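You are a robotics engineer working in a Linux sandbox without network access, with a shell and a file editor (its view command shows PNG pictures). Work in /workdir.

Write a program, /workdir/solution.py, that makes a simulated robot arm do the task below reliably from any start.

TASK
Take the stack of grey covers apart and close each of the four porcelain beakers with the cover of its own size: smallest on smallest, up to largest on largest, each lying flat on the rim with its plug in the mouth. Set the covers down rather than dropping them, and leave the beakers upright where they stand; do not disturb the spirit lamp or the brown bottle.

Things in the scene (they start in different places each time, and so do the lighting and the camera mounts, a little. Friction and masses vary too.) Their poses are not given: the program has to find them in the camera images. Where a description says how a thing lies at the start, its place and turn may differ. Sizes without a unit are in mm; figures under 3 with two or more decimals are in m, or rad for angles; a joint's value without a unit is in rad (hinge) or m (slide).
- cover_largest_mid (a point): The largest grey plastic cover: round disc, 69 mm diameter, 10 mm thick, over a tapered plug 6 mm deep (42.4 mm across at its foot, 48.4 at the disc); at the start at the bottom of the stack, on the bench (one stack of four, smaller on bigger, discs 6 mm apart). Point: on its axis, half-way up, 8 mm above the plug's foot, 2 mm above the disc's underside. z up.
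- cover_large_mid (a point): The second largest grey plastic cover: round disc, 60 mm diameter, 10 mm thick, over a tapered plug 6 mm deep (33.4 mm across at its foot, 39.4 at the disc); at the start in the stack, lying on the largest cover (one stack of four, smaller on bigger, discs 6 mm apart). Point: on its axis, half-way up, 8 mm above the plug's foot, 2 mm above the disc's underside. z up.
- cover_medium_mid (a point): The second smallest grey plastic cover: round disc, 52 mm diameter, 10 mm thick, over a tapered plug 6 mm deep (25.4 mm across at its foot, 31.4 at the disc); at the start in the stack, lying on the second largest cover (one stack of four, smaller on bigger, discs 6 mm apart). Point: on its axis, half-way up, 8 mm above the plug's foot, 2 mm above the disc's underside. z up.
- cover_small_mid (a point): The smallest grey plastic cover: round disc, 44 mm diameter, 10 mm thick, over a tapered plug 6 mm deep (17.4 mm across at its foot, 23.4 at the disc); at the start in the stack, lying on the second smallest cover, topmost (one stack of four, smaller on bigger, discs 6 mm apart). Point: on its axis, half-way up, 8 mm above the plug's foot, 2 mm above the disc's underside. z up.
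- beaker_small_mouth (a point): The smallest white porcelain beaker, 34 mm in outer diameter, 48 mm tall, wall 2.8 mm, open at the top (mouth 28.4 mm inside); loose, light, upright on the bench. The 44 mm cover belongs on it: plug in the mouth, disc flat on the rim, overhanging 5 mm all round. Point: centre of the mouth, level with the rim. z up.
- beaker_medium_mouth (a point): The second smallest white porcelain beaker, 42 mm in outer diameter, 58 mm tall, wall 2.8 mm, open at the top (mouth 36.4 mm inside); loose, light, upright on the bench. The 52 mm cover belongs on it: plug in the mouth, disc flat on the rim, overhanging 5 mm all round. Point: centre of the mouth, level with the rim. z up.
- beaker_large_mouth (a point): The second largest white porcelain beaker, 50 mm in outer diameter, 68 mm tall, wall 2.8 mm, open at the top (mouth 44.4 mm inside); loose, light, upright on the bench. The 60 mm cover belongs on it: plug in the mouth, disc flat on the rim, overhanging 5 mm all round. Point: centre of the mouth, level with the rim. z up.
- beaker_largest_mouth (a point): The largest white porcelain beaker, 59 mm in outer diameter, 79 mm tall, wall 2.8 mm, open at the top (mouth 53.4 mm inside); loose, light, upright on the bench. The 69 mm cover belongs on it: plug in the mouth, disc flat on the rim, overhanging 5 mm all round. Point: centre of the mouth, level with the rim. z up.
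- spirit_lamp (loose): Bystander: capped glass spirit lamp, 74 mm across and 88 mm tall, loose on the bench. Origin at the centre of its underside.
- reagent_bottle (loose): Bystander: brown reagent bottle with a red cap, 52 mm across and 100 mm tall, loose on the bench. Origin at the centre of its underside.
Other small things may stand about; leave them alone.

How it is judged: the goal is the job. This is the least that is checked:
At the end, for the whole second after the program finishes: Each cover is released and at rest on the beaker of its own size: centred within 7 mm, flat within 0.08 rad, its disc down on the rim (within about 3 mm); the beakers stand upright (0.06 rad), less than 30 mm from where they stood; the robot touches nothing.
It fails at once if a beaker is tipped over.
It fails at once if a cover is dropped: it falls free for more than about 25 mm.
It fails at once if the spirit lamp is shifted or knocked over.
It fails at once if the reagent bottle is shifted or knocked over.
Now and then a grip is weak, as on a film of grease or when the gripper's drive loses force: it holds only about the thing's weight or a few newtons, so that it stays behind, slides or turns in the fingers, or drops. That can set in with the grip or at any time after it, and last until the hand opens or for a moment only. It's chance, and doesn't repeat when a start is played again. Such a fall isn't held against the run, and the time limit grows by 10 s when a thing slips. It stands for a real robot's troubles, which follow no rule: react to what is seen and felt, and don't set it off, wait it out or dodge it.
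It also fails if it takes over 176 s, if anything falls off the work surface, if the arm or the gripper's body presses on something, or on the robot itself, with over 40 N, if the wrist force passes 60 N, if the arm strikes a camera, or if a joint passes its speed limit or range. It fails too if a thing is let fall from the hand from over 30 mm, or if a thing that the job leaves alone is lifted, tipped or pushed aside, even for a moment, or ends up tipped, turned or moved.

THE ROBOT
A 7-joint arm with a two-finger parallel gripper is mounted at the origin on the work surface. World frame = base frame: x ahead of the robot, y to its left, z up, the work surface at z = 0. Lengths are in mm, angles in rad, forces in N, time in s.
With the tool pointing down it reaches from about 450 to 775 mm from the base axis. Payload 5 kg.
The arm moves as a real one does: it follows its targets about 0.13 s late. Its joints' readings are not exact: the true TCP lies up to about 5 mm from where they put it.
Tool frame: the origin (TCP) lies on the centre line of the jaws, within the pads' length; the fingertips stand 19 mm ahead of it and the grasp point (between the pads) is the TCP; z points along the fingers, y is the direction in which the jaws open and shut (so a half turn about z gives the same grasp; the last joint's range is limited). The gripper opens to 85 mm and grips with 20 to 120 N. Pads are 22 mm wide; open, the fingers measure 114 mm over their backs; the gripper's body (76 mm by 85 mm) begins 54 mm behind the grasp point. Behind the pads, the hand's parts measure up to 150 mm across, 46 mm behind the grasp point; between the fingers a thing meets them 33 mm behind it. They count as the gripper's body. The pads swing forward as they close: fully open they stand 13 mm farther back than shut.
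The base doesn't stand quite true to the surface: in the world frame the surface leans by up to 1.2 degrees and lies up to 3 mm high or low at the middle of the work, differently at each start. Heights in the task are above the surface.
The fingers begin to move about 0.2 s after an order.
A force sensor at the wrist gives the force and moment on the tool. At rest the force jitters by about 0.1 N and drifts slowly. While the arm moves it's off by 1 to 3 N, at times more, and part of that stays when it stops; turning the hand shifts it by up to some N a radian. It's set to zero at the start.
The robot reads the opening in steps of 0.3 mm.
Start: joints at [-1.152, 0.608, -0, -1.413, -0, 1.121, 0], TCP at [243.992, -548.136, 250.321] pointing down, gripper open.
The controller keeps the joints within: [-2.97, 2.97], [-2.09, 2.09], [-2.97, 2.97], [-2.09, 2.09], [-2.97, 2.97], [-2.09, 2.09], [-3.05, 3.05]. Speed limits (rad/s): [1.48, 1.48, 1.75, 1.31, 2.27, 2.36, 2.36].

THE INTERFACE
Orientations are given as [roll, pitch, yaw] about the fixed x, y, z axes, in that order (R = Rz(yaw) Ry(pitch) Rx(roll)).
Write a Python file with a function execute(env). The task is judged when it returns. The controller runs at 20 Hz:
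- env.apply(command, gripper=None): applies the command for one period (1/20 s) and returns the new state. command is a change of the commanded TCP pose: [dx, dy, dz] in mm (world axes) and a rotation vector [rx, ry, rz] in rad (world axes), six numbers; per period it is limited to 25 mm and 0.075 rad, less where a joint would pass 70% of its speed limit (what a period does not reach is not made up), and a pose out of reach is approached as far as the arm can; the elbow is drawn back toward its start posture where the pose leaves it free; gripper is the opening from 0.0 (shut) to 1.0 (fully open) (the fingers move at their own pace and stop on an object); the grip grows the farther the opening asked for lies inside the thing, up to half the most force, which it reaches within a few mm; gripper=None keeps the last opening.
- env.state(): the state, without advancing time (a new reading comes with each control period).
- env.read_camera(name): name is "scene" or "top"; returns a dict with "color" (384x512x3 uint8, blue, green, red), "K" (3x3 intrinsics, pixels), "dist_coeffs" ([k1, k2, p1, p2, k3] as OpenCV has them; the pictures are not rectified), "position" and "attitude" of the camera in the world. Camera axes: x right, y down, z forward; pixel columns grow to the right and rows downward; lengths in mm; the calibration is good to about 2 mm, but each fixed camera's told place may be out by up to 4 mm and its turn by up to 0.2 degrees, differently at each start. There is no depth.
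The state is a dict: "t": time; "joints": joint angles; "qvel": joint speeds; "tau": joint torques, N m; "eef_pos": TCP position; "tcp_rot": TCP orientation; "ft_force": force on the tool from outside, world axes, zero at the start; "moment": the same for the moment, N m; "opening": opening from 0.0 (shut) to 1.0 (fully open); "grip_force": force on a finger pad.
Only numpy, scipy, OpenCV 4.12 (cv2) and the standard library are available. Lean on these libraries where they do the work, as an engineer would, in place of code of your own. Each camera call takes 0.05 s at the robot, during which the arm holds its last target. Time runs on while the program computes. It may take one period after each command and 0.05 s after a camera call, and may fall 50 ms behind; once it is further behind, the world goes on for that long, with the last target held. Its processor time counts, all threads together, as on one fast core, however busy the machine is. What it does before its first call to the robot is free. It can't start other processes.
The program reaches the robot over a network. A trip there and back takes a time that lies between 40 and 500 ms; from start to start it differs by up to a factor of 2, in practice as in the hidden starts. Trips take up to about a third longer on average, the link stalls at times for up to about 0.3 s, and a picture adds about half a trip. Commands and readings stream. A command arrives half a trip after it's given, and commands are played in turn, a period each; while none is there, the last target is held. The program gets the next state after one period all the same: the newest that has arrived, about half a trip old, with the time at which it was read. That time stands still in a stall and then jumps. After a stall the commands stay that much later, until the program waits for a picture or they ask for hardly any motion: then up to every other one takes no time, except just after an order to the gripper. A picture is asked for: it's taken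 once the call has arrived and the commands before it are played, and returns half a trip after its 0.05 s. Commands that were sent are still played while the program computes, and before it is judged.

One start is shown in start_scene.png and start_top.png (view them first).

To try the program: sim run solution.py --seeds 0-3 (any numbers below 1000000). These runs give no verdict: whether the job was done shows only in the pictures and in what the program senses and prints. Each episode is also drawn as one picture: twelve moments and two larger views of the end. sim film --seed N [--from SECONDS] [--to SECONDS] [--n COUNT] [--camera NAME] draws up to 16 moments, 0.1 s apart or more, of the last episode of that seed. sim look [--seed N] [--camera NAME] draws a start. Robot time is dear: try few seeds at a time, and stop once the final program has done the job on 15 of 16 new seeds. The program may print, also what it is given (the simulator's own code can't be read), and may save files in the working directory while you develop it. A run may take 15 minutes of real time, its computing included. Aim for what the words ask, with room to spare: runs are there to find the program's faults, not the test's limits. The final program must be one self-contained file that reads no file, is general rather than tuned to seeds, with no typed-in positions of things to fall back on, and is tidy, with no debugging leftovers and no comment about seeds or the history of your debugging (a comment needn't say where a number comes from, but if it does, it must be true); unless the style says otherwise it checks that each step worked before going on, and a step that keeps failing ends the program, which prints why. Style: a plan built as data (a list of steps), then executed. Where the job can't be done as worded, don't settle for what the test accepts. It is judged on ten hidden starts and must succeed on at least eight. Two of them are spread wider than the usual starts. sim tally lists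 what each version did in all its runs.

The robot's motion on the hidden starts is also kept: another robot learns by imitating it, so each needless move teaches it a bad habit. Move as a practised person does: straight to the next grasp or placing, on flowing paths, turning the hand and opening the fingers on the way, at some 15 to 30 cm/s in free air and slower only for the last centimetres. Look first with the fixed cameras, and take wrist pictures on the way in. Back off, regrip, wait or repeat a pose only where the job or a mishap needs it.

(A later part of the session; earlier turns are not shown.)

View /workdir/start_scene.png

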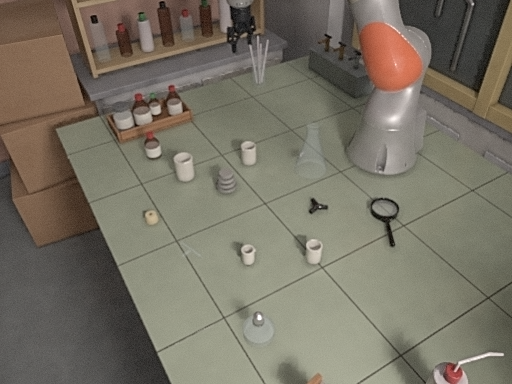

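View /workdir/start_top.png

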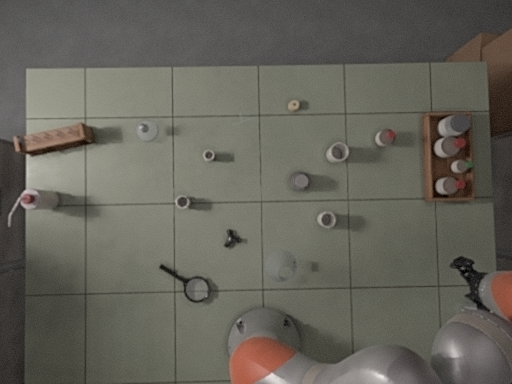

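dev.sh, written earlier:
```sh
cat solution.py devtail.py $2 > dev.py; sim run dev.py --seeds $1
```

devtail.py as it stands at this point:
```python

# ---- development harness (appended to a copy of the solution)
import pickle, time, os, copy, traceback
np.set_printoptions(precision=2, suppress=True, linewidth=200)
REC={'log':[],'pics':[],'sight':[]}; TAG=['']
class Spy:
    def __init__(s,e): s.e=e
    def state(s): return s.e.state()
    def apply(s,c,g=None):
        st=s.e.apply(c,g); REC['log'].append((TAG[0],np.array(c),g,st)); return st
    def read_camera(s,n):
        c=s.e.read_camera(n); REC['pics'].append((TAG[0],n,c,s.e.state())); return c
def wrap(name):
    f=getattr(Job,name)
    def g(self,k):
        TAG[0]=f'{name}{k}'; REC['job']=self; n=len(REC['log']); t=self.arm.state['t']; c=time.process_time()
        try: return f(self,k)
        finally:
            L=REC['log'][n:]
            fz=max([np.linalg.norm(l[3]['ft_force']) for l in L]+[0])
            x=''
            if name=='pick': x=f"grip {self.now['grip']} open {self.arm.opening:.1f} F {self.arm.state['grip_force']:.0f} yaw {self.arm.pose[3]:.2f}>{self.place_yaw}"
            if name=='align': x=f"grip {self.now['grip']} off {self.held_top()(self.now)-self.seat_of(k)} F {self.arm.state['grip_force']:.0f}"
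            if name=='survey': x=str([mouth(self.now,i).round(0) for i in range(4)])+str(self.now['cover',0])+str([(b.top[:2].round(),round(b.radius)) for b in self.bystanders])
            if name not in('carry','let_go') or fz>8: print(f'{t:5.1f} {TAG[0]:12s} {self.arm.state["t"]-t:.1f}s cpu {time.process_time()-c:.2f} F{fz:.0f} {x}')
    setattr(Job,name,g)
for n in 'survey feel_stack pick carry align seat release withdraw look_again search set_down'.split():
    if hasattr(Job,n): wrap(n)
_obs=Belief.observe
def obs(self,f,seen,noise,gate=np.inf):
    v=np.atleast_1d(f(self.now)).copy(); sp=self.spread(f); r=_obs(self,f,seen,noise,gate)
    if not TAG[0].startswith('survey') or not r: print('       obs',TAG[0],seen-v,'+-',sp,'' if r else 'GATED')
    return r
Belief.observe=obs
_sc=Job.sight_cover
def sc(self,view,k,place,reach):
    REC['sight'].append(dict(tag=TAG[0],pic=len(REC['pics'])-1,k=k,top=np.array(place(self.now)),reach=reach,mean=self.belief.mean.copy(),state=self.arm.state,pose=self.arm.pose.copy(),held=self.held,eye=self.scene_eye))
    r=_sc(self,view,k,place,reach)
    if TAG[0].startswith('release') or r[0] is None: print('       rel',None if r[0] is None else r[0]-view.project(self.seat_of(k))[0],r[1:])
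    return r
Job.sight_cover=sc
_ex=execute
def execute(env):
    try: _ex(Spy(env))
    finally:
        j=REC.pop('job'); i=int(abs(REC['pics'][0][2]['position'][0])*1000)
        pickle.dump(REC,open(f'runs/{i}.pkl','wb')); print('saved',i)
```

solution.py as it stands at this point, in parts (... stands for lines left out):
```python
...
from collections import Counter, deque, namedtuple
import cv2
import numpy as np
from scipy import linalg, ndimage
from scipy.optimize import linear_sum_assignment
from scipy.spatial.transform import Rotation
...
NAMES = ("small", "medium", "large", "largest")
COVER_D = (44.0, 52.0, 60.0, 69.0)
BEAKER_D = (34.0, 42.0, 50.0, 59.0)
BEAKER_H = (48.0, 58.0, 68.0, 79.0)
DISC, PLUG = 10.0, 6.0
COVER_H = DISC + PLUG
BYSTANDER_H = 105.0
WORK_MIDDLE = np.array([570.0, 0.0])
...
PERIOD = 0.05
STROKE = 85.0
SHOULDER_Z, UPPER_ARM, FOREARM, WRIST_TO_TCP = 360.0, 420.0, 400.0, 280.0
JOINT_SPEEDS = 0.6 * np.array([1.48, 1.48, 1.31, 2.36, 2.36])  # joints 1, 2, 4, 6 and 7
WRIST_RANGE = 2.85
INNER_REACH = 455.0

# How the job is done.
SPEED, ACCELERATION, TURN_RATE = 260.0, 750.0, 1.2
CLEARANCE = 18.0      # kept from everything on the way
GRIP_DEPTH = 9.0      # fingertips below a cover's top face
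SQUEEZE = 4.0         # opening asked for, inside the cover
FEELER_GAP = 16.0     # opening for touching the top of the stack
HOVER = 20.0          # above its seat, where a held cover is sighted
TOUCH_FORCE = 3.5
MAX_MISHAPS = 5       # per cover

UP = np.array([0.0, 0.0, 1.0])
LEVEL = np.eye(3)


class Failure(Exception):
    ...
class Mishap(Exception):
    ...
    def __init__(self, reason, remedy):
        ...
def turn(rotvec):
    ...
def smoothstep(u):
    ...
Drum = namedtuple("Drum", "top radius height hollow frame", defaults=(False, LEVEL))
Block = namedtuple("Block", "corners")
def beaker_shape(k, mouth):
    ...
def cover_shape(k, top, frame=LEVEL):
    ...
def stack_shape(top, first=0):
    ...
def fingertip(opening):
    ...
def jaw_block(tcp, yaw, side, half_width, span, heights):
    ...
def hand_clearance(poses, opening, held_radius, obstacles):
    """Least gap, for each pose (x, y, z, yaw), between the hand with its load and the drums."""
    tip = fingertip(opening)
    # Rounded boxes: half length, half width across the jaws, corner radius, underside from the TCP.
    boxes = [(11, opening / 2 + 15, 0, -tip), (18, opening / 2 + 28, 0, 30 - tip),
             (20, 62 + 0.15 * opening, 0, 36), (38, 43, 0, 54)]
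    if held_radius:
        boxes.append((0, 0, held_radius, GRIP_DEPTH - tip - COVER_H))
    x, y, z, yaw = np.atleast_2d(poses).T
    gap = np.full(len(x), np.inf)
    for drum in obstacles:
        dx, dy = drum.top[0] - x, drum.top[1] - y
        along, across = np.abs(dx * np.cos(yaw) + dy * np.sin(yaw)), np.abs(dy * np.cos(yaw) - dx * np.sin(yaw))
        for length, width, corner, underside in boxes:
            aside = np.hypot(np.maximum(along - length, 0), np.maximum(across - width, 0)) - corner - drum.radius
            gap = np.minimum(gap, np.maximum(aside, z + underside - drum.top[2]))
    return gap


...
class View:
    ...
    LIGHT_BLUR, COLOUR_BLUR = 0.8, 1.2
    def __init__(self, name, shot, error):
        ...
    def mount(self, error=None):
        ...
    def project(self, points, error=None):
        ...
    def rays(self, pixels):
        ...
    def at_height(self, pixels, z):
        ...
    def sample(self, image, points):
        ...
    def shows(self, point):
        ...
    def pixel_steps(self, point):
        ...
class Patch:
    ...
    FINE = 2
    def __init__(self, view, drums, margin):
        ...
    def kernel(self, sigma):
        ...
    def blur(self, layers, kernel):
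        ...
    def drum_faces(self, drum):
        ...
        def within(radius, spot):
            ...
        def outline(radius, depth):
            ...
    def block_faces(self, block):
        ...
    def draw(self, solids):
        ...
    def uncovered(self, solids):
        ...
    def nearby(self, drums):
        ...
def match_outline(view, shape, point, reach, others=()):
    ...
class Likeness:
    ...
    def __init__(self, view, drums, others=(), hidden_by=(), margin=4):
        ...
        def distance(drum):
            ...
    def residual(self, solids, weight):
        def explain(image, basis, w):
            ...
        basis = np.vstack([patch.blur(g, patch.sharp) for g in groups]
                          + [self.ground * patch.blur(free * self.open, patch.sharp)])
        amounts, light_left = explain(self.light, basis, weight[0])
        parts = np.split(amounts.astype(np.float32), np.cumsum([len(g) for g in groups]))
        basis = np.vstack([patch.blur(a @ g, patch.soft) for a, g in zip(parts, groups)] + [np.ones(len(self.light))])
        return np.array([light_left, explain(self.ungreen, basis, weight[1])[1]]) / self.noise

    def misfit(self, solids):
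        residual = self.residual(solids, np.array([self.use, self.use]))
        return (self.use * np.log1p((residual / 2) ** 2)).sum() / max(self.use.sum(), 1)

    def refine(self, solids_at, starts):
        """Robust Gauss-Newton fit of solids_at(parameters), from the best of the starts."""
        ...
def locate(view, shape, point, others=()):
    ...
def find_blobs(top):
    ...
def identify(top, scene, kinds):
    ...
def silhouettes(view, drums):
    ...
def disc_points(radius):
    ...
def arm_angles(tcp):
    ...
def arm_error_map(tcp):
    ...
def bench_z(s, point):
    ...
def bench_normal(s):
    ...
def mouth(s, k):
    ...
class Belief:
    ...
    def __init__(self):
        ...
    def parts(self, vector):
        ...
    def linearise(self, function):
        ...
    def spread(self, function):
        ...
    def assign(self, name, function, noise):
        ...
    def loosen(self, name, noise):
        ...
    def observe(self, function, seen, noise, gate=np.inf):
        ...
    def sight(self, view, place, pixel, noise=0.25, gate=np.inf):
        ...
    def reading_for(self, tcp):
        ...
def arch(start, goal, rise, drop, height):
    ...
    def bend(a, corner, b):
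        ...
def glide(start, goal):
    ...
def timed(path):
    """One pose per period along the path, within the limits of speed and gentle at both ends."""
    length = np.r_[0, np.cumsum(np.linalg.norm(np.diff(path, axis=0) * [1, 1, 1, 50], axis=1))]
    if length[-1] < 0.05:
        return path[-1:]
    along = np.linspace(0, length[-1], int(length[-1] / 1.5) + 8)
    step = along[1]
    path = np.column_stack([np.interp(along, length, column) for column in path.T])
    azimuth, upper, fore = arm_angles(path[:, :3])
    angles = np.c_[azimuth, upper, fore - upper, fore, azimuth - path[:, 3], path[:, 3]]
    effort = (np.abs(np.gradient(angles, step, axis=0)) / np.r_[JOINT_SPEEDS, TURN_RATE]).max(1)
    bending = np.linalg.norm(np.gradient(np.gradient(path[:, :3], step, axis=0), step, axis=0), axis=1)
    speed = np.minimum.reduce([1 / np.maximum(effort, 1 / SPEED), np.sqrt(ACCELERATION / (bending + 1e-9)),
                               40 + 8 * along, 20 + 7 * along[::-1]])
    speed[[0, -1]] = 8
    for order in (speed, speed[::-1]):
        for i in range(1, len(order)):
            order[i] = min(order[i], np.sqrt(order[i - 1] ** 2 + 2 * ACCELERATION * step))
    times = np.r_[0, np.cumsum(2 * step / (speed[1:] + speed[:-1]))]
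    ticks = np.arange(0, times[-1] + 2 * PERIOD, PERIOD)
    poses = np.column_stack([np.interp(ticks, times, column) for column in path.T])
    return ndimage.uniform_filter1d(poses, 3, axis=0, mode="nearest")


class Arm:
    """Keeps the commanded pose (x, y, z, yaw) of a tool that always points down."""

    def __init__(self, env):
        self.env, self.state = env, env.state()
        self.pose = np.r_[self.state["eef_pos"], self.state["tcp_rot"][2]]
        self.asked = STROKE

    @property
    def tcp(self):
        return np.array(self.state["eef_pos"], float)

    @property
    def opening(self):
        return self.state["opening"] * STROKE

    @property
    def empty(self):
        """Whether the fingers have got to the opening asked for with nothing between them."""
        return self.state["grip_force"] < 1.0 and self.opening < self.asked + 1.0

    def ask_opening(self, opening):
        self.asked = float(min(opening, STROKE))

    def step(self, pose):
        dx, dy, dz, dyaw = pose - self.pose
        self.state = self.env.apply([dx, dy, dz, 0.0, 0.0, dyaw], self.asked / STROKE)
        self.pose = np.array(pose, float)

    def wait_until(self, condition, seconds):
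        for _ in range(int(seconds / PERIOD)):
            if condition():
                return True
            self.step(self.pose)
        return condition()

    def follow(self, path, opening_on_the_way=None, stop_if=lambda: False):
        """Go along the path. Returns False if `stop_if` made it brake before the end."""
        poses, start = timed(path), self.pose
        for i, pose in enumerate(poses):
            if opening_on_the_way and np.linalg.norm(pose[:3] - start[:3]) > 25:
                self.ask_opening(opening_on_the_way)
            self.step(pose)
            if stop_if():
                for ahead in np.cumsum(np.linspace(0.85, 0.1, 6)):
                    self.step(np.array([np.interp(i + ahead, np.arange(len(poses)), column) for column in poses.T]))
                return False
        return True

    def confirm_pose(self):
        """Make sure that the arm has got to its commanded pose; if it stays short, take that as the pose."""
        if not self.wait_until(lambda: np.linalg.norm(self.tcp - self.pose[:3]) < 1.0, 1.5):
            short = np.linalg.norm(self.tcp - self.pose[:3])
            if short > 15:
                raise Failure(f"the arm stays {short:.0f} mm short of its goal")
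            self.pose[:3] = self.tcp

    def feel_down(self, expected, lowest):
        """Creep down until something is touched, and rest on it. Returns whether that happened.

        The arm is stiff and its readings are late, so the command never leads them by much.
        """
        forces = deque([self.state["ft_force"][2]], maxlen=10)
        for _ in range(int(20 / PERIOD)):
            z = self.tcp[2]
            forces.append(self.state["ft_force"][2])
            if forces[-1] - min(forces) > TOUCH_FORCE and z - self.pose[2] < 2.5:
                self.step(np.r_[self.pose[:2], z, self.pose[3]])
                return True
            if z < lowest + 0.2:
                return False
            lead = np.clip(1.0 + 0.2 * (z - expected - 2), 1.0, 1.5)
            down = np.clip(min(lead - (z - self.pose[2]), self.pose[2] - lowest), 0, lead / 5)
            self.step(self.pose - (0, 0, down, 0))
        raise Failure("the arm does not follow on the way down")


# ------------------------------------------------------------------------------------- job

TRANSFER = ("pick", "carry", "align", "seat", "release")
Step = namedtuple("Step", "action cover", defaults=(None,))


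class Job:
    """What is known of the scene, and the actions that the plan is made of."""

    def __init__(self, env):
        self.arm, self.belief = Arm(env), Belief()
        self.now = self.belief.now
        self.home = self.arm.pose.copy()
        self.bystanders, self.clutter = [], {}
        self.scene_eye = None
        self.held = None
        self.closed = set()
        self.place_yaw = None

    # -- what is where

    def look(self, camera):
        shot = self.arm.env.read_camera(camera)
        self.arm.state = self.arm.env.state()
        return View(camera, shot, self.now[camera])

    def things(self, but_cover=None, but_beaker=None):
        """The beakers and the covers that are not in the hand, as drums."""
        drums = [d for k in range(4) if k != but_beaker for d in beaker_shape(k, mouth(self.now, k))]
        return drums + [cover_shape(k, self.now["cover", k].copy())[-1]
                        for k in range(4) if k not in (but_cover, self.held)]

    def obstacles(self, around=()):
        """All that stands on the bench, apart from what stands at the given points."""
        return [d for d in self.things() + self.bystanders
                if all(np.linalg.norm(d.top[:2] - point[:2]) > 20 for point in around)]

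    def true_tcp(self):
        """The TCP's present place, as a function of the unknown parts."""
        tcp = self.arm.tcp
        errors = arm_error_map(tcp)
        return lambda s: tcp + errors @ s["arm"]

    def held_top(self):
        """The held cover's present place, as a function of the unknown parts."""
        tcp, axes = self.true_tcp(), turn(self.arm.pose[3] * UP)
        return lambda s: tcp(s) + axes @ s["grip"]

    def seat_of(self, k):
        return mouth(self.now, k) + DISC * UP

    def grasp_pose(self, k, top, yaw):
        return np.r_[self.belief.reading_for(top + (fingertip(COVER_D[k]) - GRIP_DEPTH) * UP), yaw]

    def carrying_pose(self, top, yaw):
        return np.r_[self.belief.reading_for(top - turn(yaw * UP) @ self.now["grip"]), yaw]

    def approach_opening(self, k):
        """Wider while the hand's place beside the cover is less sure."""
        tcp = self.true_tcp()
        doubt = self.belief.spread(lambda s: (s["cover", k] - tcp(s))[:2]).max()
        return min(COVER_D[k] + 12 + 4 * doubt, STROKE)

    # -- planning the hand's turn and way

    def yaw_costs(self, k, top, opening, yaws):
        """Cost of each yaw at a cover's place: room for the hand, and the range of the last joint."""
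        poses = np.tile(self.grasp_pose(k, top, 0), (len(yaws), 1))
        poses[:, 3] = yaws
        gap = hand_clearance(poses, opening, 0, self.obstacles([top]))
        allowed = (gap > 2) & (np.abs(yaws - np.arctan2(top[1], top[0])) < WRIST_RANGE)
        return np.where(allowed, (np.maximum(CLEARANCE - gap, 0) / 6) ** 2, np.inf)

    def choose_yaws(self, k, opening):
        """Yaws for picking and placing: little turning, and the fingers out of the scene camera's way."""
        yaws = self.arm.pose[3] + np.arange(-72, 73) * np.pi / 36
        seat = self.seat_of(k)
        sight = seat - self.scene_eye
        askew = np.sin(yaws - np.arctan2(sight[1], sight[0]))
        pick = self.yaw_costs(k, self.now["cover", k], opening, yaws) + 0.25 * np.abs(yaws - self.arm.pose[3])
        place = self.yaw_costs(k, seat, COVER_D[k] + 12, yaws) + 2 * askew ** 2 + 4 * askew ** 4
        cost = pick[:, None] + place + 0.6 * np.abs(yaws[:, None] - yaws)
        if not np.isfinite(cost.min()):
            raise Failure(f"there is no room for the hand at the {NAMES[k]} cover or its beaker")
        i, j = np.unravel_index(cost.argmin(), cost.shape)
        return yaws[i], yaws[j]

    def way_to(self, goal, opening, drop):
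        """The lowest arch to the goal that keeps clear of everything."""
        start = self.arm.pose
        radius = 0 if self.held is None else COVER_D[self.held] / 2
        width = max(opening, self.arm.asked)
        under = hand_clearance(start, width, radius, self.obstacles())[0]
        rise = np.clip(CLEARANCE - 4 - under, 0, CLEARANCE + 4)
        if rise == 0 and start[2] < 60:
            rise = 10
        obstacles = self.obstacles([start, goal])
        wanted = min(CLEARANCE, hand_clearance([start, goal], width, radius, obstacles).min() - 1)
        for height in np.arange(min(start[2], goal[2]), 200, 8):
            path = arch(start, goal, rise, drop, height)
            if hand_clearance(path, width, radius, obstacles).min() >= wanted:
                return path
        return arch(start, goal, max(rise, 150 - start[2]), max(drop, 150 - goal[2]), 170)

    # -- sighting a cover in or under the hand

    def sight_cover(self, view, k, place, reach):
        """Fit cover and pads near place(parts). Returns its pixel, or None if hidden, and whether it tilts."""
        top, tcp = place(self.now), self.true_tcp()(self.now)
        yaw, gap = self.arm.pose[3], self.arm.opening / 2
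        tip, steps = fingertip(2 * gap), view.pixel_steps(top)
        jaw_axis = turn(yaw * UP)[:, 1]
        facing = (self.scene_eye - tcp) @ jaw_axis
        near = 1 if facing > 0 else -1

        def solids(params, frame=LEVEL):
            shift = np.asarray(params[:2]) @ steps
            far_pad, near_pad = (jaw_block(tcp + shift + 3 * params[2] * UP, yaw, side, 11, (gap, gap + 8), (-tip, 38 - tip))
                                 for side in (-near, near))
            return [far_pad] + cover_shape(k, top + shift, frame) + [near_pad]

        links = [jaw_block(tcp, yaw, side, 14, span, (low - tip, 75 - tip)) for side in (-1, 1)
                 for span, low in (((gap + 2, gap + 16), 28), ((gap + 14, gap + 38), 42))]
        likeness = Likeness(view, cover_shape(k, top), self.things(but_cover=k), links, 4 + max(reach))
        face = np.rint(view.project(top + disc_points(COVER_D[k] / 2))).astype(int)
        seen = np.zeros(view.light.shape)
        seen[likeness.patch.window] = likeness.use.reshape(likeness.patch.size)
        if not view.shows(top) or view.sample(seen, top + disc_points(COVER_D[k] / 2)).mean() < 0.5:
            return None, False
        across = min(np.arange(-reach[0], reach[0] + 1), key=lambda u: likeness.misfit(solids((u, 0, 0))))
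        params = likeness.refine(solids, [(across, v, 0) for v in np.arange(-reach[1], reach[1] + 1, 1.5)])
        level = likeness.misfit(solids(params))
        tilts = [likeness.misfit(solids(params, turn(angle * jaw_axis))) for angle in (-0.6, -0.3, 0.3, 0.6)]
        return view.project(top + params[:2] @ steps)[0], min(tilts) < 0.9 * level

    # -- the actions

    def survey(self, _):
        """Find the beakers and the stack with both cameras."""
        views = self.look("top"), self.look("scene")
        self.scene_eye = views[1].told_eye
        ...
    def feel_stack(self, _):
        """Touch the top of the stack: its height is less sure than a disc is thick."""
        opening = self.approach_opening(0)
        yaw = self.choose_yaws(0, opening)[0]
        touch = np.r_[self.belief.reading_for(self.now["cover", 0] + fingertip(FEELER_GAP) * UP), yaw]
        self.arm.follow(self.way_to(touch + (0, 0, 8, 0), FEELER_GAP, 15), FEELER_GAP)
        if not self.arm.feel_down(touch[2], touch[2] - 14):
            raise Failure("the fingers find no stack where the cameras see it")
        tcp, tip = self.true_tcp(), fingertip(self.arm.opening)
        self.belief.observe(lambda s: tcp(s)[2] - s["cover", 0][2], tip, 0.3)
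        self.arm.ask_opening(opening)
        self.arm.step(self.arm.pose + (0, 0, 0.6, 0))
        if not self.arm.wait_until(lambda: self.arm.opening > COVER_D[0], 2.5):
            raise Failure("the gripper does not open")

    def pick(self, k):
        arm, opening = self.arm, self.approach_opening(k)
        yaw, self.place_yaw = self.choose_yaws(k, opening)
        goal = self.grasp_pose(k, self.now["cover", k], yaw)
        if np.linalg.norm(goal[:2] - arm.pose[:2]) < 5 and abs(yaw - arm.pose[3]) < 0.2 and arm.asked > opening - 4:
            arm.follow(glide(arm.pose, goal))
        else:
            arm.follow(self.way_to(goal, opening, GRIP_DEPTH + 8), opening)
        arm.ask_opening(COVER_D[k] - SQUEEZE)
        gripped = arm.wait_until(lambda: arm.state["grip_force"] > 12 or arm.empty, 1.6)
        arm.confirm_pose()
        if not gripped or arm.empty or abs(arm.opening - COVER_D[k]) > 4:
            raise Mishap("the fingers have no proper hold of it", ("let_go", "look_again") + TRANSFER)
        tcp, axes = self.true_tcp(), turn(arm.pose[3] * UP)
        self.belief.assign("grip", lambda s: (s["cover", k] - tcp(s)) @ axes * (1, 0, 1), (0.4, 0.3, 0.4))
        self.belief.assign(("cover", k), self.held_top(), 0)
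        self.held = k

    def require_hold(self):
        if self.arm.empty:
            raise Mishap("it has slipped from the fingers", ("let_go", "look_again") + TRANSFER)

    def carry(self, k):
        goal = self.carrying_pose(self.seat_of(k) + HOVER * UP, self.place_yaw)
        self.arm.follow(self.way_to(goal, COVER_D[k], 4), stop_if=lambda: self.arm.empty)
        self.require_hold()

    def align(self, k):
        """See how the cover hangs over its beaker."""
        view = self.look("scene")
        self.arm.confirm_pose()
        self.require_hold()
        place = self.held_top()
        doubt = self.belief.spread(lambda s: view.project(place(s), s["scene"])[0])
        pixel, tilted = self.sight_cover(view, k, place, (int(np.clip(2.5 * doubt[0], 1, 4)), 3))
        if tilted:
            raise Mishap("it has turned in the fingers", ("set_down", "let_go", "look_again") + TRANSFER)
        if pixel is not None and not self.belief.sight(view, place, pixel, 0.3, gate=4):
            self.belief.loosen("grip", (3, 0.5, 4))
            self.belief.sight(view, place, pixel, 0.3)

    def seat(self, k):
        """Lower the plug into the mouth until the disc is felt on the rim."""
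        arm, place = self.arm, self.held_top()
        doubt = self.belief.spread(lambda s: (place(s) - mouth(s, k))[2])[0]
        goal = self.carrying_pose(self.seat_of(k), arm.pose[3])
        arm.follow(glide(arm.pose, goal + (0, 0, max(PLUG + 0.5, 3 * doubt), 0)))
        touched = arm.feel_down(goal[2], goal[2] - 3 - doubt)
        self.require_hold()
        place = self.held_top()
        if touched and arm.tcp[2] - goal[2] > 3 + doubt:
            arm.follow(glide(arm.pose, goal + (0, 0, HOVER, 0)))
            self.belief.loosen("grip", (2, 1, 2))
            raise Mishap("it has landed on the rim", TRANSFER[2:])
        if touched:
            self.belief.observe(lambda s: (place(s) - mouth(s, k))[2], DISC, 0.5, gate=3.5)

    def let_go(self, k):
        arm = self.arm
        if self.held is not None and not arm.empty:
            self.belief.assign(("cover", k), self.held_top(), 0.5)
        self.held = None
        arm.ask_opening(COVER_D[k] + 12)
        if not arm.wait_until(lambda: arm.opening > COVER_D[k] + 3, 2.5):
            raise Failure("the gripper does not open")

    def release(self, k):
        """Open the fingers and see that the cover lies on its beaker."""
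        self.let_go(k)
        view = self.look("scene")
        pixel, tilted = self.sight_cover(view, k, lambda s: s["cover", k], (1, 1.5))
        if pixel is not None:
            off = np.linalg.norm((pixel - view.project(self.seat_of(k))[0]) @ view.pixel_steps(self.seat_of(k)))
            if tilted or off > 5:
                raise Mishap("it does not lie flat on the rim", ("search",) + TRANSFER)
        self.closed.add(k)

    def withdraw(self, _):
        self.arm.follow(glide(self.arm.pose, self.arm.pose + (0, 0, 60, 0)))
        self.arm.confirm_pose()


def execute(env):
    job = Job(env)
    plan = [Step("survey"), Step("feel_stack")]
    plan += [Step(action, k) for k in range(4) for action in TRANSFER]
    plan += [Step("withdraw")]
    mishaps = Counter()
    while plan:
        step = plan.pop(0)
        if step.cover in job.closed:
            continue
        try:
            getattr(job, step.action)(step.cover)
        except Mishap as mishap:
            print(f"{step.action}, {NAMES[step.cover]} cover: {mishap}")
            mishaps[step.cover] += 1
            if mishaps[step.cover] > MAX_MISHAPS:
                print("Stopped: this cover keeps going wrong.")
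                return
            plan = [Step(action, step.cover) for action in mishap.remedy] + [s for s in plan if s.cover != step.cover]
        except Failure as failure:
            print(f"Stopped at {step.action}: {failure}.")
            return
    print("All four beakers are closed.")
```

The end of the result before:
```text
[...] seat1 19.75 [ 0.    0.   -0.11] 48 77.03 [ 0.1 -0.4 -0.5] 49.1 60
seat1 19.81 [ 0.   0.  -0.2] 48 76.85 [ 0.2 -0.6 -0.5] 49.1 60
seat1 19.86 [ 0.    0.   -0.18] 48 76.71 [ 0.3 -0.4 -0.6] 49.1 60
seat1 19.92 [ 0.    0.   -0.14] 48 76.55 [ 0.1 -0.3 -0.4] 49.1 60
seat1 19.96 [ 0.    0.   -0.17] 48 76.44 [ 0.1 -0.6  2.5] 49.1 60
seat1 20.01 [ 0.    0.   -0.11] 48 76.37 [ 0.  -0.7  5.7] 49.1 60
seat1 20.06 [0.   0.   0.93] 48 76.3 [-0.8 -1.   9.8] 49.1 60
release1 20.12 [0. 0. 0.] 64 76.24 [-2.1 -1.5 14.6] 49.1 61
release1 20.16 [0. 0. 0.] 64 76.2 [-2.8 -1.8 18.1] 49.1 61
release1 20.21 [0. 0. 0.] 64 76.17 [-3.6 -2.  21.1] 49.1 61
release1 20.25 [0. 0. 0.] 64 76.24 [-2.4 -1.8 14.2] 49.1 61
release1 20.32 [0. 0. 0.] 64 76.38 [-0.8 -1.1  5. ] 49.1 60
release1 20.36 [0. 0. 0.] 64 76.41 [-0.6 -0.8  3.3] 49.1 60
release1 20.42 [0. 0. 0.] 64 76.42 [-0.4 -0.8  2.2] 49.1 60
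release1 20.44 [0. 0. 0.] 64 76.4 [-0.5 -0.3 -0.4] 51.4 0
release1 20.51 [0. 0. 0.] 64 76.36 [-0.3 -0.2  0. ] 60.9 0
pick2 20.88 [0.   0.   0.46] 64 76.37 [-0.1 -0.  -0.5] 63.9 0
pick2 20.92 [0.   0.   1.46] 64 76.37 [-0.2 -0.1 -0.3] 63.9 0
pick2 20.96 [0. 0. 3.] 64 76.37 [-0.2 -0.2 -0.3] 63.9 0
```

```bash
cd /workdir; python3 - <<'E'
s=open('solution.py').read()
def rep(a,b):
    global s
    assert s.count(a)==1,(s.count(a),a)
    s=s.replace(a,b)
def between(a,b,new):
    global s
    i=s.index(a);j=s.index(b,i);s=s[:i]+new+s[j:]
rep('''SQUEEZE = 4.0         # opening asked for, inside the cover
''','''PINCH, SQUEEZE = 2.0, 4.0  # opening asked for inside the cover: while it lies, and once it lifts
''')
rep("HOVER = 20.0 ","HOVER = 24.0 ")
rep("TOUCH_FORCE = 3.5","TOUCH_FORCE = 3.0")
between("    # Rounded boxes","    x, y, z, yaw = np.atleast","""    # Pairs of rounded boxes: half length, span along the jaws, corner radius, underside from the TCP.
    boxes = [(11, opening / 2, opening / 2 + 15, 0, -tip), (18, opening / 2, opening / 2 + 28, 0, 30 - tip),
             (20, 0, 62 + 0.15 * opening, 0, 33), (38, 0, 43, 0, 54)]
    if held_radius:
        boxes.append((0, 0, 0, held_radius, GRIP_DEPTH - tip - COVER_H))
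""")
between("        for length, width, corner","            gap = np.minimum","""        for length, inner, outer, corner, underside in boxes:
            aside = np.hypot(np.maximum(along - length, 0), across - np.clip(across, inner, outer))
            aside -= corner + drum.radius
""")
rep('''                self.step(np.r_[self.pose[:2], z, self.pose[3]])
                return True
''','''                self.step(np.r_[self.pose[:2], z, self.pose[3]])
                if self.wait_until(lambda: self.state["ft_force"][2] - min(forces) > 1.5 * TOUCH_FORCE, 0.3):
                    return True
                continue
''')
rep("touch + (0, 0, 8, 0)","touch + (0, 0, 7, 0)")
between("    # -- sighting a cover","    # -- the actions",'''    # -- sighting covers

    def sight_cover(self, view, k, top, reach):
        """Fit the cover near `top`, within `reach` (columns, rows), with the fingers about it."""
        tcp, yaw, gap = self.true_tcp()(self.now), self.arm.pose[3], self.arm.opening / 2
        tip, steps = fingertip(2 * gap), view.pixel_steps(top)
        pad_axis, jaw_axis, _ = turn(yaw * UP).T
        near = 1 if (self.scene_eye - tcp) @ jaw_axis > 0 else -1

        def pads(params):
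            shift = 3 * params[2] * UP + (params[:2] @ steps if self.held == k else 0)
            return [jaw_block(tcp + shift, yaw, side, 11, (gap, gap + 8), (-tip, 38 - tip)) for side in (-near, near)]

        def solids(params, tilt=np.zeros(3)):
            behind, in_front = pads(params)
            return [behind] + cover_shape(k, top + params[:2] @ steps, turn(tilt)) + [in_front]

        links = [jaw_block(tcp, yaw, side, 14, span, (low - tip, 75 - tip)) for side in (-1, 1)
                 for span, low in (((gap + 2, gap + 16), 28), ((gap + 14, gap + 38), 42))]
        likeness = Likeness(view, cover_shape(k, top), self.things(but_cover=k), links, 4 + max(reach))
        face = top + disc_points(COVER_D[k] / 2)
        if not view.shows(top) or likeness.share_in_sight(face) < 0.5:
            return None
        starts = [np.array([column, 0.0, 0.0]) for column in np.arange(-reach[0], reach[0] + 1)]
        start = min(starts, key=lambda p: likeness.misfit(solids(p)))
        params = likeness.refine(solids, [start + (0, row, 0) for row in np.arange(-reach[1], reach[1] + 1, 1.5)])
        shift, level = params[:2] @ steps, likeness.misfit(solids(params))
        axes = [jaw_axis] if self.held == k else [jaw_axis, pad_axis]
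        tilted = min(likeness.misfit(solids(params, angle * axis)) for axis in axes for angle in (-0.6, -0.3, 0.3, 0.6))
        grey = np.median(view.sample(view.foreign, face + shift))
        absent = likeness.misfit(pads(params))
        return Sighting(view.project(top + shift)[0], shift, grey > 0.55 and level < 0.8 * absent, tilted > 0.9 * level)

    def find_cover(self, views, k):
        """The place, on the bench or on another thing, at which the cover explains most of both pictures."""
        known = self.things(but_cover=k)
        gains = [np.where(silhouettes(view, known) | self.clutter[view.name], 0, 2 * np.clip(view.foreign, 0, 1) - 1)
                 for view in views]
        pixels = np.argwhere(gains[0] > 0.3)[:, ::-1]
        places = []
        if len(pixels):
            places = [np.r_[p[:2], bench_z(self.now, p) + COVER_H] for p in views[0].at_height(pixels, COVER_H)
                      if p[0] > 100 and np.hypot(*p[:2]) < 900]
            places = places[::len(places) // 1500 + 1]
        offsets = np.mgrid[-24:25:4, -24:25:4, 0:1].reshape(3, -1).T
        for drum in known:
            if not any(np.linalg.norm(d.top[:2] - drum.top[:2]) < 20 and d.top[2] > drum.top[2] for d in known):
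                places += list(drum.top + offsets + (DISC if drum.hollow else COVER_H) * UP)
        face = disc_points(COVER_D[k] / 2)
        points = np.array(places)[:, None] + np.vstack([face[::2], face[1::2] - DISC * UP])
        scores = sum(view.sample(gain, points).reshape(len(places), -1).mean(1) for view, gain in zip(views, gains))
        if scores.max() < 0.1:
            raise Failure(f"the {NAMES[k]} cover is nowhere to be seen")
        return places[scores.argmax()]

    def measure_again(self, views, name, place, shape, others, spread):
        """Let both cameras correct the place of a thing that may have moved."""
        self.belief.loosen(name, spread)
        for view in views:
            if view.shows(place(self.now)):
                point = match_outline(view, shape, place(self.now), 2, others)[0]
                self.belief.sight(view, place, locate(view, shape, point, others), 0.3, gate=5)

''')
between("    def pick(self","def execute",'''    def pick(self, k):
        arm, opening = self.arm, self.approach_opening(k)
        yaw, self.place_yaw = self.choose_yaws(k, opening)
        goal = self.grasp_pose(k, self.now["cover", k], yaw)
        shift = np.linalg.norm(goal[:2] - arm.pose[:2])
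        if abs(yaw - arm.pose[3]) < 0.2 and shift < (arm.asked - COVER_D[k]) / 2 - 2:
            arm.follow(glide(arm.pose, goal))
        else:
            arm.follow(self.way_to(goal, opening, GRIP_DEPTH + 8), opening)
        arm.ask_opening(COVER_D[k] - PINCH)
        gripped = arm.wait_until(lambda: arm.state["grip_force"] > 8 and arm.opening < COVER_D[k] + 2, 1.8)
        arm.confirm_pose()
        if not gripped:
            raise Mishap("the fingers have no proper hold of it", REGRASP)
        tcp, axes = self.true_tcp(), turn(arm.pose[3] * UP)
        self.belief.assign("grip", lambda s: (s["cover", k] - tcp(s) - PAD_SINK * UP) @ axes * (1, 0, 1), (0.4, 0.3, 0.4))
        self.belief.assign(("cover", k), self.held_top(), 0.5)
        self.held = k
        arm.ask_opening(COVER_D[k] - SQUEEZE)

    def carry(self, k):
        goal = self.carrying_pose(self.seat_of(k) + HOVER * UP, self.place_yaw)
        if not self.arm.follow(self.way_to(goal, COVER_D[k], 4), stop_if=lambda: self.arm.empty):
            raise Mishap("it has slipped from the fingers", REGRASP)

    def align(self, k):
        """See how the cover hangs over its beaker."""
        view = self.look("scene")
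        self.arm.confirm_pose()
        if self.arm.empty:
            raise Mishap("it has slipped from the fingers", ("release",))
        place = self.held_top()
        doubt = self.belief.spread(lambda s: view.project(place(s), s["scene"])[0])[0]
        seen = self.sight_cover(view, k, place(self.now), (int(np.clip(3 * doubt, 1, 4)), 3))
        if seen is None:
            return
        if not seen.present and self.arm.state["grip_force"] < 8:
            raise Mishap("it is no longer in the fingers", REGRASP)
        if not (seen.present and seen.level):
            raise Mishap("it has turned in the fingers", ("set_down",) + REGRASP)
        if not self.belief.sight(view, place, seen.pixel, 0.3, gate=4.5):
            self.belief.loosen("grip", (2, 0.5, 4))
            self.belief.sight(view, place, seen.pixel, 0.3)

    def seat(self, k):
        """Lower the plug into the mouth until the disc is felt on the rim."""
        arm, place = self.arm, self.held_top()
        doubt = self.belief.spread(lambda s: (place(s) - mouth(s, k))[2])[0]
        goal = self.carrying_pose(self.seat_of(k), arm.pose[3])
        arm.follow(glide(arm.pose, goal + (0, 0, max(4.5, 2.5 * doubt), 0)))
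        if not arm.feel_down(goal[2], goal[2] - 2 - 2 * doubt):
            return
        if arm.tcp[2] - goal[2] > 3 + doubt and k not in self.caught:
            self.caught.add(k)
            self.belief.loosen("grip", (2, 1, 2))
            arm.follow(glide(arm.pose, goal + (0, 0, HOVER, 0)))
            raise Mishap("it has caught on the rim", ("align", "seat", "release"))
        place = self.held_top()
        self.belief.observe(lambda s: (place(s) - mouth(s, k))[2], DISC, 0.5, gate=3.5)

    def let_go(self, k):
        self.held = None
        self.arm.ask_opening(COVER_D[k] + 12)
        if not self.arm.wait_until(lambda: self.arm.opening > COVER_D[k] + 3, 2.5):
            raise Failure("the gripper does not open")

    def release(self, k):
        """Open the fingers and see that the cover lies on its beaker."""
        felt = not self.arm.empty
        self.let_go(k)
        self.belief.assign(("cover", k), lambda s: mouth(s, k) + DISC * UP, 1.5)
        seen = self.sight_cover(self.look("scene"), k, self.seat_of(k), (1, 1.5))
        if not (felt if seen is None else seen.present and seen.level and np.linalg.norm(seen.shift) < 4.5):
            raise Mishap("it does not lie flat on the rim", ("search",) + TRANSFER)
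        self.closed.add(k)

    def withdraw(self, _):
        if self.arm.pose[2] < self.home[2] - 60:
            self.arm.follow(glide(self.arm.pose, self.arm.pose + (0, 0, 60, 0)))
        self.arm.confirm_pose()

    # -- the remedies

    def set_down(self, k):
        """Put a cover that hangs askew on the nearest free part of the bench."""
        arm, radius = self.arm, COVER_D[k] / 2
        spots = [np.r_[r * np.cos(a), r * np.sin(a)] for r in range(480, 701, 20) for a in np.arange(-0.6, 0.61, 0.04)]
        room = [min(np.linalg.norm(d.top[:2] - spot) - d.radius for d in self.obstacles()) for spot in spots]
        spot = min((spot for spot, r in zip(spots, room) if r >= min(100, max(room))),
                   key=lambda spot: np.linalg.norm(spot - arm.pose[:2]))
        azimuth = np.arctan2(spot[1], spot[0])
        yaw = np.clip(arm.pose[3], azimuth - WRIST_RANGE, azimuth + WRIST_RANGE)
        goal = self.carrying_pose(np.r_[spot, bench_z(self.now, spot) + COVER_H], yaw)
        arm.follow(self.way_to(goal + (0, 0, radius - 5, 0), COVER_D[k], 10, hanging=radius - 10))
        arm.feel_down(goal[2], goal[2] - 3)
        self.belief.assign(("cover", k), lambda s: np.r_[spot, bench_z(s, spot) + COVER_H], (4, 4, 0.2))

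    def look_again(self, k):
        """See whether the cover still lies where it lay."""
        view = self.look("scene")
        seen = self.sight_cover(view, k, self.now["cover", k].copy(), (3, 3))
        if not (seen and seen.present and seen.level and np.linalg.norm(seen.shift) < 10):
            raise Mishap("it is not where it lay", ("search",) + TRANSFER)
        self.belief.loosen(("cover", k), (4, 4, 0))
        self.belief.sight(view, lambda s: s["cover", k], seen.pixel, 0.3)

    def search(self, k):
        """Take the arm out of the cameras' way, and find the cover and what it may have nudged."""
        arm = self.arm
        arm.follow(self.way_to(self.home, arm.asked, 0))
        arm.confirm_pose()
        views = self.look("top"), self.look("scene")
        found = self.find_cover(views, k)
        self.belief.assign(("cover", k), lambda s: found, 0)
        self.measure_again(views, ("cover", k), lambda s: s["cover", k], lambda p: cover_shape(k, p),
                           self.things(but_cover=k), 8)
        top = self.now["cover", k]
        for j in set(range(4)) - self.closed:
            if np.linalg.norm(top[:2] - self.now["beaker", j]) > BEAKER_D[j] / 2 + 10:
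                self.measure_again(views, ("beaker", j), lambda s: mouth(s, j), lambda p: beaker_shape(j, p),
                                   self.things(but_beaker=j), 3)
        height, off_seat = top[2] - bench_z(self.now, top), top - self.seat_of(k)
        if height < COVER_H - 3.5:
            raise Failure(f"the {NAMES[k]} cover has fallen upside down, and the hand cannot turn it over")
        if height < COVER_H + 2.5:
            self.belief.observe(lambda s: s["cover", k][2] - bench_z(s, s["cover", k]), COVER_H, 0.3)
        if np.linalg.norm(off_seat[:2]) < 4 and abs(off_seat[2]) < 2:
            self.closed.add(k)


''')
rep('''Step = namedtuple("Step", "action cover", defaults=(None,))
''','''REGRASP = ("let_go", "look_again") + TRANSFER
Step = namedtuple("Step", "action cover", defaults=(None,))
Sighting = namedtuple("Sighting", "pixel shift present level")
''')
rep("        self.closed = set()\n","        self.closed, self.caught = set(), set()\n")
rep("FEELER_GAP = 16.0 ","PAD_SINK = 0.6        # how far squeezing swings the pads, and the cover, down\nFEELER_GAP = 16.0 ")
rep('''    def misfit(self, solids):''','''    def share_in_sight(self, points):
        mask = np.zeros(self.patch.view.light.shape)
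        mask[self.patch.window] = self.use.reshape(self.patch.size)
        return self.patch.view.sample(mask, points).mean()

    def misfit(self, solids):''')
between("    def way_to(","    # -- sighting covers",'''    def way_to(self, goal, opening, drop, hanging=0.0):
        """The lowest arch to the goal that keeps clear of everything, with a load `hanging` lower than usual."""
        def clearance(poses, obstacles):
            return hand_clearance(poses - np.array([0, 0, hanging, 0]), width, radius, obstacles).min()

        start, width = self.arm.pose, max(opening, self.arm.asked)
        radius = 0 if self.held is None else COVER_D[self.held] / 2
        # Rise straight up until fingers and load are above whatever the hand stands over.
        lowest = start[2] - hanging - fingertip(width) - (COVER_H - GRIP_DEPTH if radius else 0)
        under = [d.top[2] for d in self.things() if np.linalg.norm(d.top[:2] - start[:2]) < d.radius + width / 2]
        rise = max(max(under + [bench_z(self.now, start)]) + 10 - lowest, 0)
        obstacles = self.obstacles([start, goal])
        wanted = min(CLEARANCE, clearance(np.array([start, goal]), obstacles) - 1)
        for height in np.arange(min(start[2], goal[2]), 200, 8):
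            path = arch(start, goal, rise, drop, height)
            if clearance(path, obstacles) >= wanted:
                return path
        return arch(start, goal, max(rise, 150 - start[2]), max(drop, 150 - goal[2]), 170)

''')
open('solution.py','w').write(s)
d=open('devtail.py').read()
i=d.index('_sc=Job');j=d.index('_ex=execute')
d=d[:i]+'''_sc=Job.sight_cover; MIS=[]; _mf=Likeness.misfit
def mf(self,s):
    r=_mf(self,s); MIS.append(r); return r
Likeness.misfit=mf
def sc(self,view,k,top,reach):
    REC['sight'].append(dict(tag=TAG[0],pic=len(REC['pics'])-1,k=k,top=np.array(top),reach=reach,mean=self.belief.mean.copy(),state=self.arm.state,pose=self.arm.pose.copy(),held=self.held,eye=self.scene_eye))
    r=_sc(self,view,k,top,reach)
    if r is None: print('       HIDDEN')
    else:
        n=4 if self.held==k else 8; lv=MIS[-n-2]
        print(f'       see {TAG[0]} shift {np.linalg.norm(r.shift):.1f} {r.shift} misfit {lv:.2f} /absent {lv/MIS[-1]:.2f} tilt/ {min(MIS[-n-1:-1])/lv:.2f}',bool(r.present),bool(r.level))
    return r
Job.sight_cover=sc
'''+d[j:]
d=d.replace("+str([(b.top[:2].round(),round(b.radius)) for b in self.bystanders])","")
d=d.replace("if name=='align'","if name=='xalign'")
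open('devtail.py','w').write(d)
E
sh dev.sh 4-7
```

```text
seed 4: ran (39.23 s, 1.05 s of it while the program computed)
  peaks (forces smoothed over 0.04 s; joint_speed as a share of its limit): {'wrist_N': 39.34, 'joint_speed': 0.6}
  printed:
      0.0 surveyNone   0.4s cpu 0.57 F0 [array([464., 102.,  51.]), array([ 703., -110.,   57.]), array([567., 139.,  69.]), array([460., 266.,  82.])][ 449.74 -164.22   67.24]
           obs feel_stackNone [-3.23] +- [2.91] 
      0.4 feel_stackNone 5.5s cpu 0.09 F41 
      5.9 pick0        1.2s cpu 0.03 F10 grip [ 0.03 -0.   -8.59] open 42.6 F 24 yaw -2.11>-2.11191657579436
      7.1 carry0       1.7s cpu 0.03 F9 
           see align0 shift 3.2 [-2.82  0.02  1.59] misfit 0.44 /absent 0.38 tilt/ 1.12 True True
           obs align0 [ 0.82 -0.72] +- [1.07 0.37] 
      8.8 align0       0.4s cpu 0.07 F0 
           obs seat0 [-0.3] +- [1.06] 
      9.2 seat0        2.1s cpu 0.04 F14 
           see release0 shift 1.6 [ 0.86  0.72 -1.17] misfit 0.40 /absent 0.56 tilt/ 1.11 True True
     11.3 release0     0.6s cpu 0.06 F24 
     11.9 pick1        2.5s cpu 0.05 F12 grip [ 0.   -0.   -7.19] open 50.5 F 24 yaw -1.94>-1.9373836505949271
     14.4 carry1       1.9s cpu 0.03 F9 
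           see align1 shift 0.2 [-0.16  0.    0.09] misfit 0.45 /absent 0.42 tilt/ 1.23 True True
           obs align1 [ 0.05 -0.04] +- [0.45 0.34] 
     16.2 align1       0.3s cpu 0.05 F0 
     16.5 seat1        3.6s cpu 0.06 F1 
           see release1 shift 1.2 [-0.96 -0.09  0.63] misfit 0.36 /absent 0.57 tilt/ 1.10 True True
     20.1 release1     0.7s cpu 0.05 F1 
     20.8 pick2        2.5s cpu 0.05 F17 grip [ 0.   -0.   -5.46] open 58.5 F 23 yaw -2.02>-2.0246501131946433
     23.3 carry2       2.0s cpu 0.04 F12 
           see align2 shift 1.7 [ 0.68 -1.3   0.84] misfit 0.66 /absent 0.49 tilt/ 1.21 True True
           obs align2 [-0.45 -0.41] +- [0.3  0.32] 
     25.3 align2       0.3s cpu 0.10 F0 
           obs seat2 [-1.39] +- [0.95] 
     25.6 seat2        1.9s cpu 0.04 F13 
           see release2 shift 0.5 [ 0.36  0.11 -0.31] misfit 0.47 /absent 0.59 tilt/ 1.16 True True
     27.5 release2     0.7s cpu 0.05 F22 
     28.2 pick3        2.7s cpu 0.06 F18 grip [-0.01 -0.   -3.17] open 67.7 F 25 yaw -2.20>-2.1991830383940765
     30.9 carry3       2.5s cpu 0.05 F14 
           see align3 shift 2.0 [ 1.78 -0.17 -0.86] misfit 0.61 /absent 0.45 tilt/ 1.20 True True
           obs align3 [-0.6   0.43] +- [0.37 0.37] 
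     33.3 align3       0.2s cpu 0.09 F0 
           obs seat3 [0.14] +- [0.82] 
     33.5 seat3        2.5s cpu 0.04 F9 
           see release3 shift 1.8 [ 0.49  1.07 -1.3 ] misfit 0.55 /absent 0.62 tilt/ 1.16 True True
     36.0 release3     0.6s cpu 0.09 F19 
     36.6 withdrawNone 1.2s cpu 0.02 F3 
    All four beakers are closed.
    saved 431385
seed 5: ran (38.82 s, 0.78 s of it while the program computed)
  peaks (forces smoothed over 0.04 s; joint_speed as a share of its limit): {'wrist_N': 20.95, 'joint_speed': 0.42}
  printed:
      0.0 surveyNone   0.5s cpu 0.45 F0 [array([ 387., -279.,   43.]), array([505., -83.,  57.]), array([520., 373.,  75.]), array([683., -96.,  78.])][625.6  130.11  67.03]
           obs feel_stackNone [-0.25] +- [2.83] 
      0.5 feel_stackNone 6.7s cpu 0.12 F16 
      7.2 pick0        0.9s cpu 0.02 F8 grip [-0.   0.  -8.5] open 42.9 F 19 yaw -2.02>-2.0246486447713195
           see align0 shift 1.8 [-1.07 -0.76  1.23] misfit 0.33 /absent 0.37 tilt/ 1.18 True True
           obs align0 [ 0.18 -0.48] +- [0.95 0.39] 
     10.7 align0       0.3s cpu 0.06 F0 
           obs seat0 [-1.1] +- [1.87] 
     11.0 seat0        1.7s cpu 0.03 F12 
           see release0 shift 0.3 [-0.23  0.13  0.  ] misfit 0.39 /absent 0.68 tilt/ 1.02 True True
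     12.7 release0     0.5s cpu 0.04 F23 
     13.2 pick1        3.3s cpu 0.06 F7 grip [ 0.04 -0.   -7.25] open 50.5 F 24 yaw -2.02>-2.0246486447713195
           see align1 shift 0.8 [ 0.71 -0.12 -0.25] misfit 0.43 /absent 0.40 tilt/ 1.17 True True
           obs align1 [-0.22  0.1 ] +- [0.4  0.24] 
     18.2 align1       0.3s cpu 0.06 F0 
           obs seat1 [0.29] +- [0.53] 
     18.5 seat1        2.1s cpu 0.03 F12 
           see release1 shift 0.6 [-0.11  0.48 -0.38] misfit 0.29 /absent 0.46 tilt/ 1.17 True True
     20.6 release1     0.6s cpu 0.05 F21 
     21.2 pick2        2.3s cpu 0.04 F10 grip [-0.01  0.   -5.43] open 58.8 F 16 yaw -2.20>-2.199181569970752
           see align2 shift 5.0 [ 3.29 -3.51  1.53] misfit 0.51 /absent 0.38 tilt/ 1.26 True True
           obs align2 [-1.84 -0.94] +- [0.79 0.44] 
     25.3 align2       0.2s cpu 0.12 F0 
     25.5 seat2        3.2s cpu 0.05 F2 
           see release2 shift 0.7 [ 0.09  0.49 -0.49] misfit 0.56 /absent 0.60 tilt/ 1.10 True True
     28.7 release2     0.5s cpu 0.07 F2 
     29.2 pick3        2.4s cpu 0.05 F13 grip [ 0.01 -0.   -3.18] open 67.7 F 24 yaw -1.94>-1.9373821821716015
     31.7 carry3       1.7s cpu 0.03 F8 
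           see align3 shift 2.6 [-1.62  1.86 -0.88] misfit 0.54 /absent 0.42 tilt/ 1.25 True True
           obs align3 [0.76 0.44] +- [0.28 0.31] 
     33.4 align3       0.2s cpu 0.07 F0 
           obs seat3 [-0.24] +- [0.96] 
     33.5 seat3        2.1s cpu 0.04 F9 
           see release3 shift 1.0 [ 0.47  0.53 -0.72] misfit 0.47 /absent 0.60 tilt/ 1.19 True True
     35.7 release3     0.6s cpu 0.06 F14 
     36.3 withdrawNone 0.9s cpu 0.02 F2 
    All four beakers are closed.
    saved 423537
seed 6: ran (27.67 s, 0.67 s of it while the program computed)
  peaks (forces smoothed over 0.04 s; joint_speed as a share of its limit): {'wrist_N': 25.67, 'joint_speed': 0.5}
  printed:
      0.0 surveyNone   0.4s cpu 0.42 F0 [array([ 471., -311.,   47.]), array([437.,  -3.,  60.]), array([600., -11.,  67.]), array([663., 222.,  79.])][402.69 380.7   69.75]
           obs feel_stackNone [-1.95] +- [3.11] 
      0.4 feel_stackNone 7.8s cpu 0.13 F18 
      8.2 pick0        0.9s cpu 0.02 F8 grip [ 0.05 -0.   -8.55] open 42.6 F 23 yaw -1.94>-1.9373987058647886
           see align0 shift 1.9 [ 0.87  1.01 -1.38] misfit 0.55 /absent 0.48 tilt/ 1.03 False True
     12.6 align0       0.3s cpu 0.05 F0 
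    align, small cover: it has turned in the fingers
     12.9 set_down0    4.7s cpu 0.11 F16 
           see look_again0 shift 1.2 [ 0.54 -0.93  0.55] misfit 0.47 /absent 0.39 tilt/ 1.08 True True
           obs look_again0 [-0.27 -0.23] +- [1.84 1.2 ] 
     18.0 look_again0  0.2s cpu 0.05 F0 
     18.2 pick0        0.8s cpu 0.02 F6 grip [ 0.   -0.   -8.61] open 42.6 F 26 yaw -1.94>-1.9373987058647886
           see align0 shift 0.5 [-0.33 -0.16  0.32] misfit 0.51 /absent 0.44 tilt/ 1.06 True True
           obs align0 [ 0.06 -0.12] +- [0.89 0.31] 
     20.1 align0       0.5s cpu 0.05 F0 
           obs seat0 [0.51] +- [0.74] 
     20.6 seat0        2.2s cpu 0.04 F11 
           see release0 shift 0.5 [-0.32  0.31 -0.11] misfit 0.45 /absent 0.63 tilt/ 1.18 False True
     22.8 release0     0.6s cpu 0.05 F20 
    release, small cover: it does not lie flat on the rim
     23.4 search0      2.8s cpu 0.10 F2 
    Stopped at search: the small cover is nowhere to be seen.
    saved 471182
seed 7: ran (2.16 s, 0.51 s of it while the program computed)
  peaks (forces smoothed over 0.04 s; joint_speed as a share of its limit): {'wrist_N': 0.04, 'joint_speed': 0.0}
  printed:
      0.0 surveyNone   0.3s cpu 0.52 F0 [array([ 381., -810.,   38.]), array([506., 291.,  61.]), array([526., -54.,  68.]), array([ 472., -353.,   75.])][559.7   46.49  65.21]
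      0.3 feel_stackNone 0.0s cpu 0.00 F0 
    Stopped at feel_stack: there is no room for the hand at the small cover or its beaker.
    saved 398553
seed 4 drawn, picture: /workdir/pics/film_18_4.png
seed 5 drawn, picture: /workdir/pics/film_18_5.png
seed 6 drawn, picture: /workdir/pics/film_18_6.png
4 run
```

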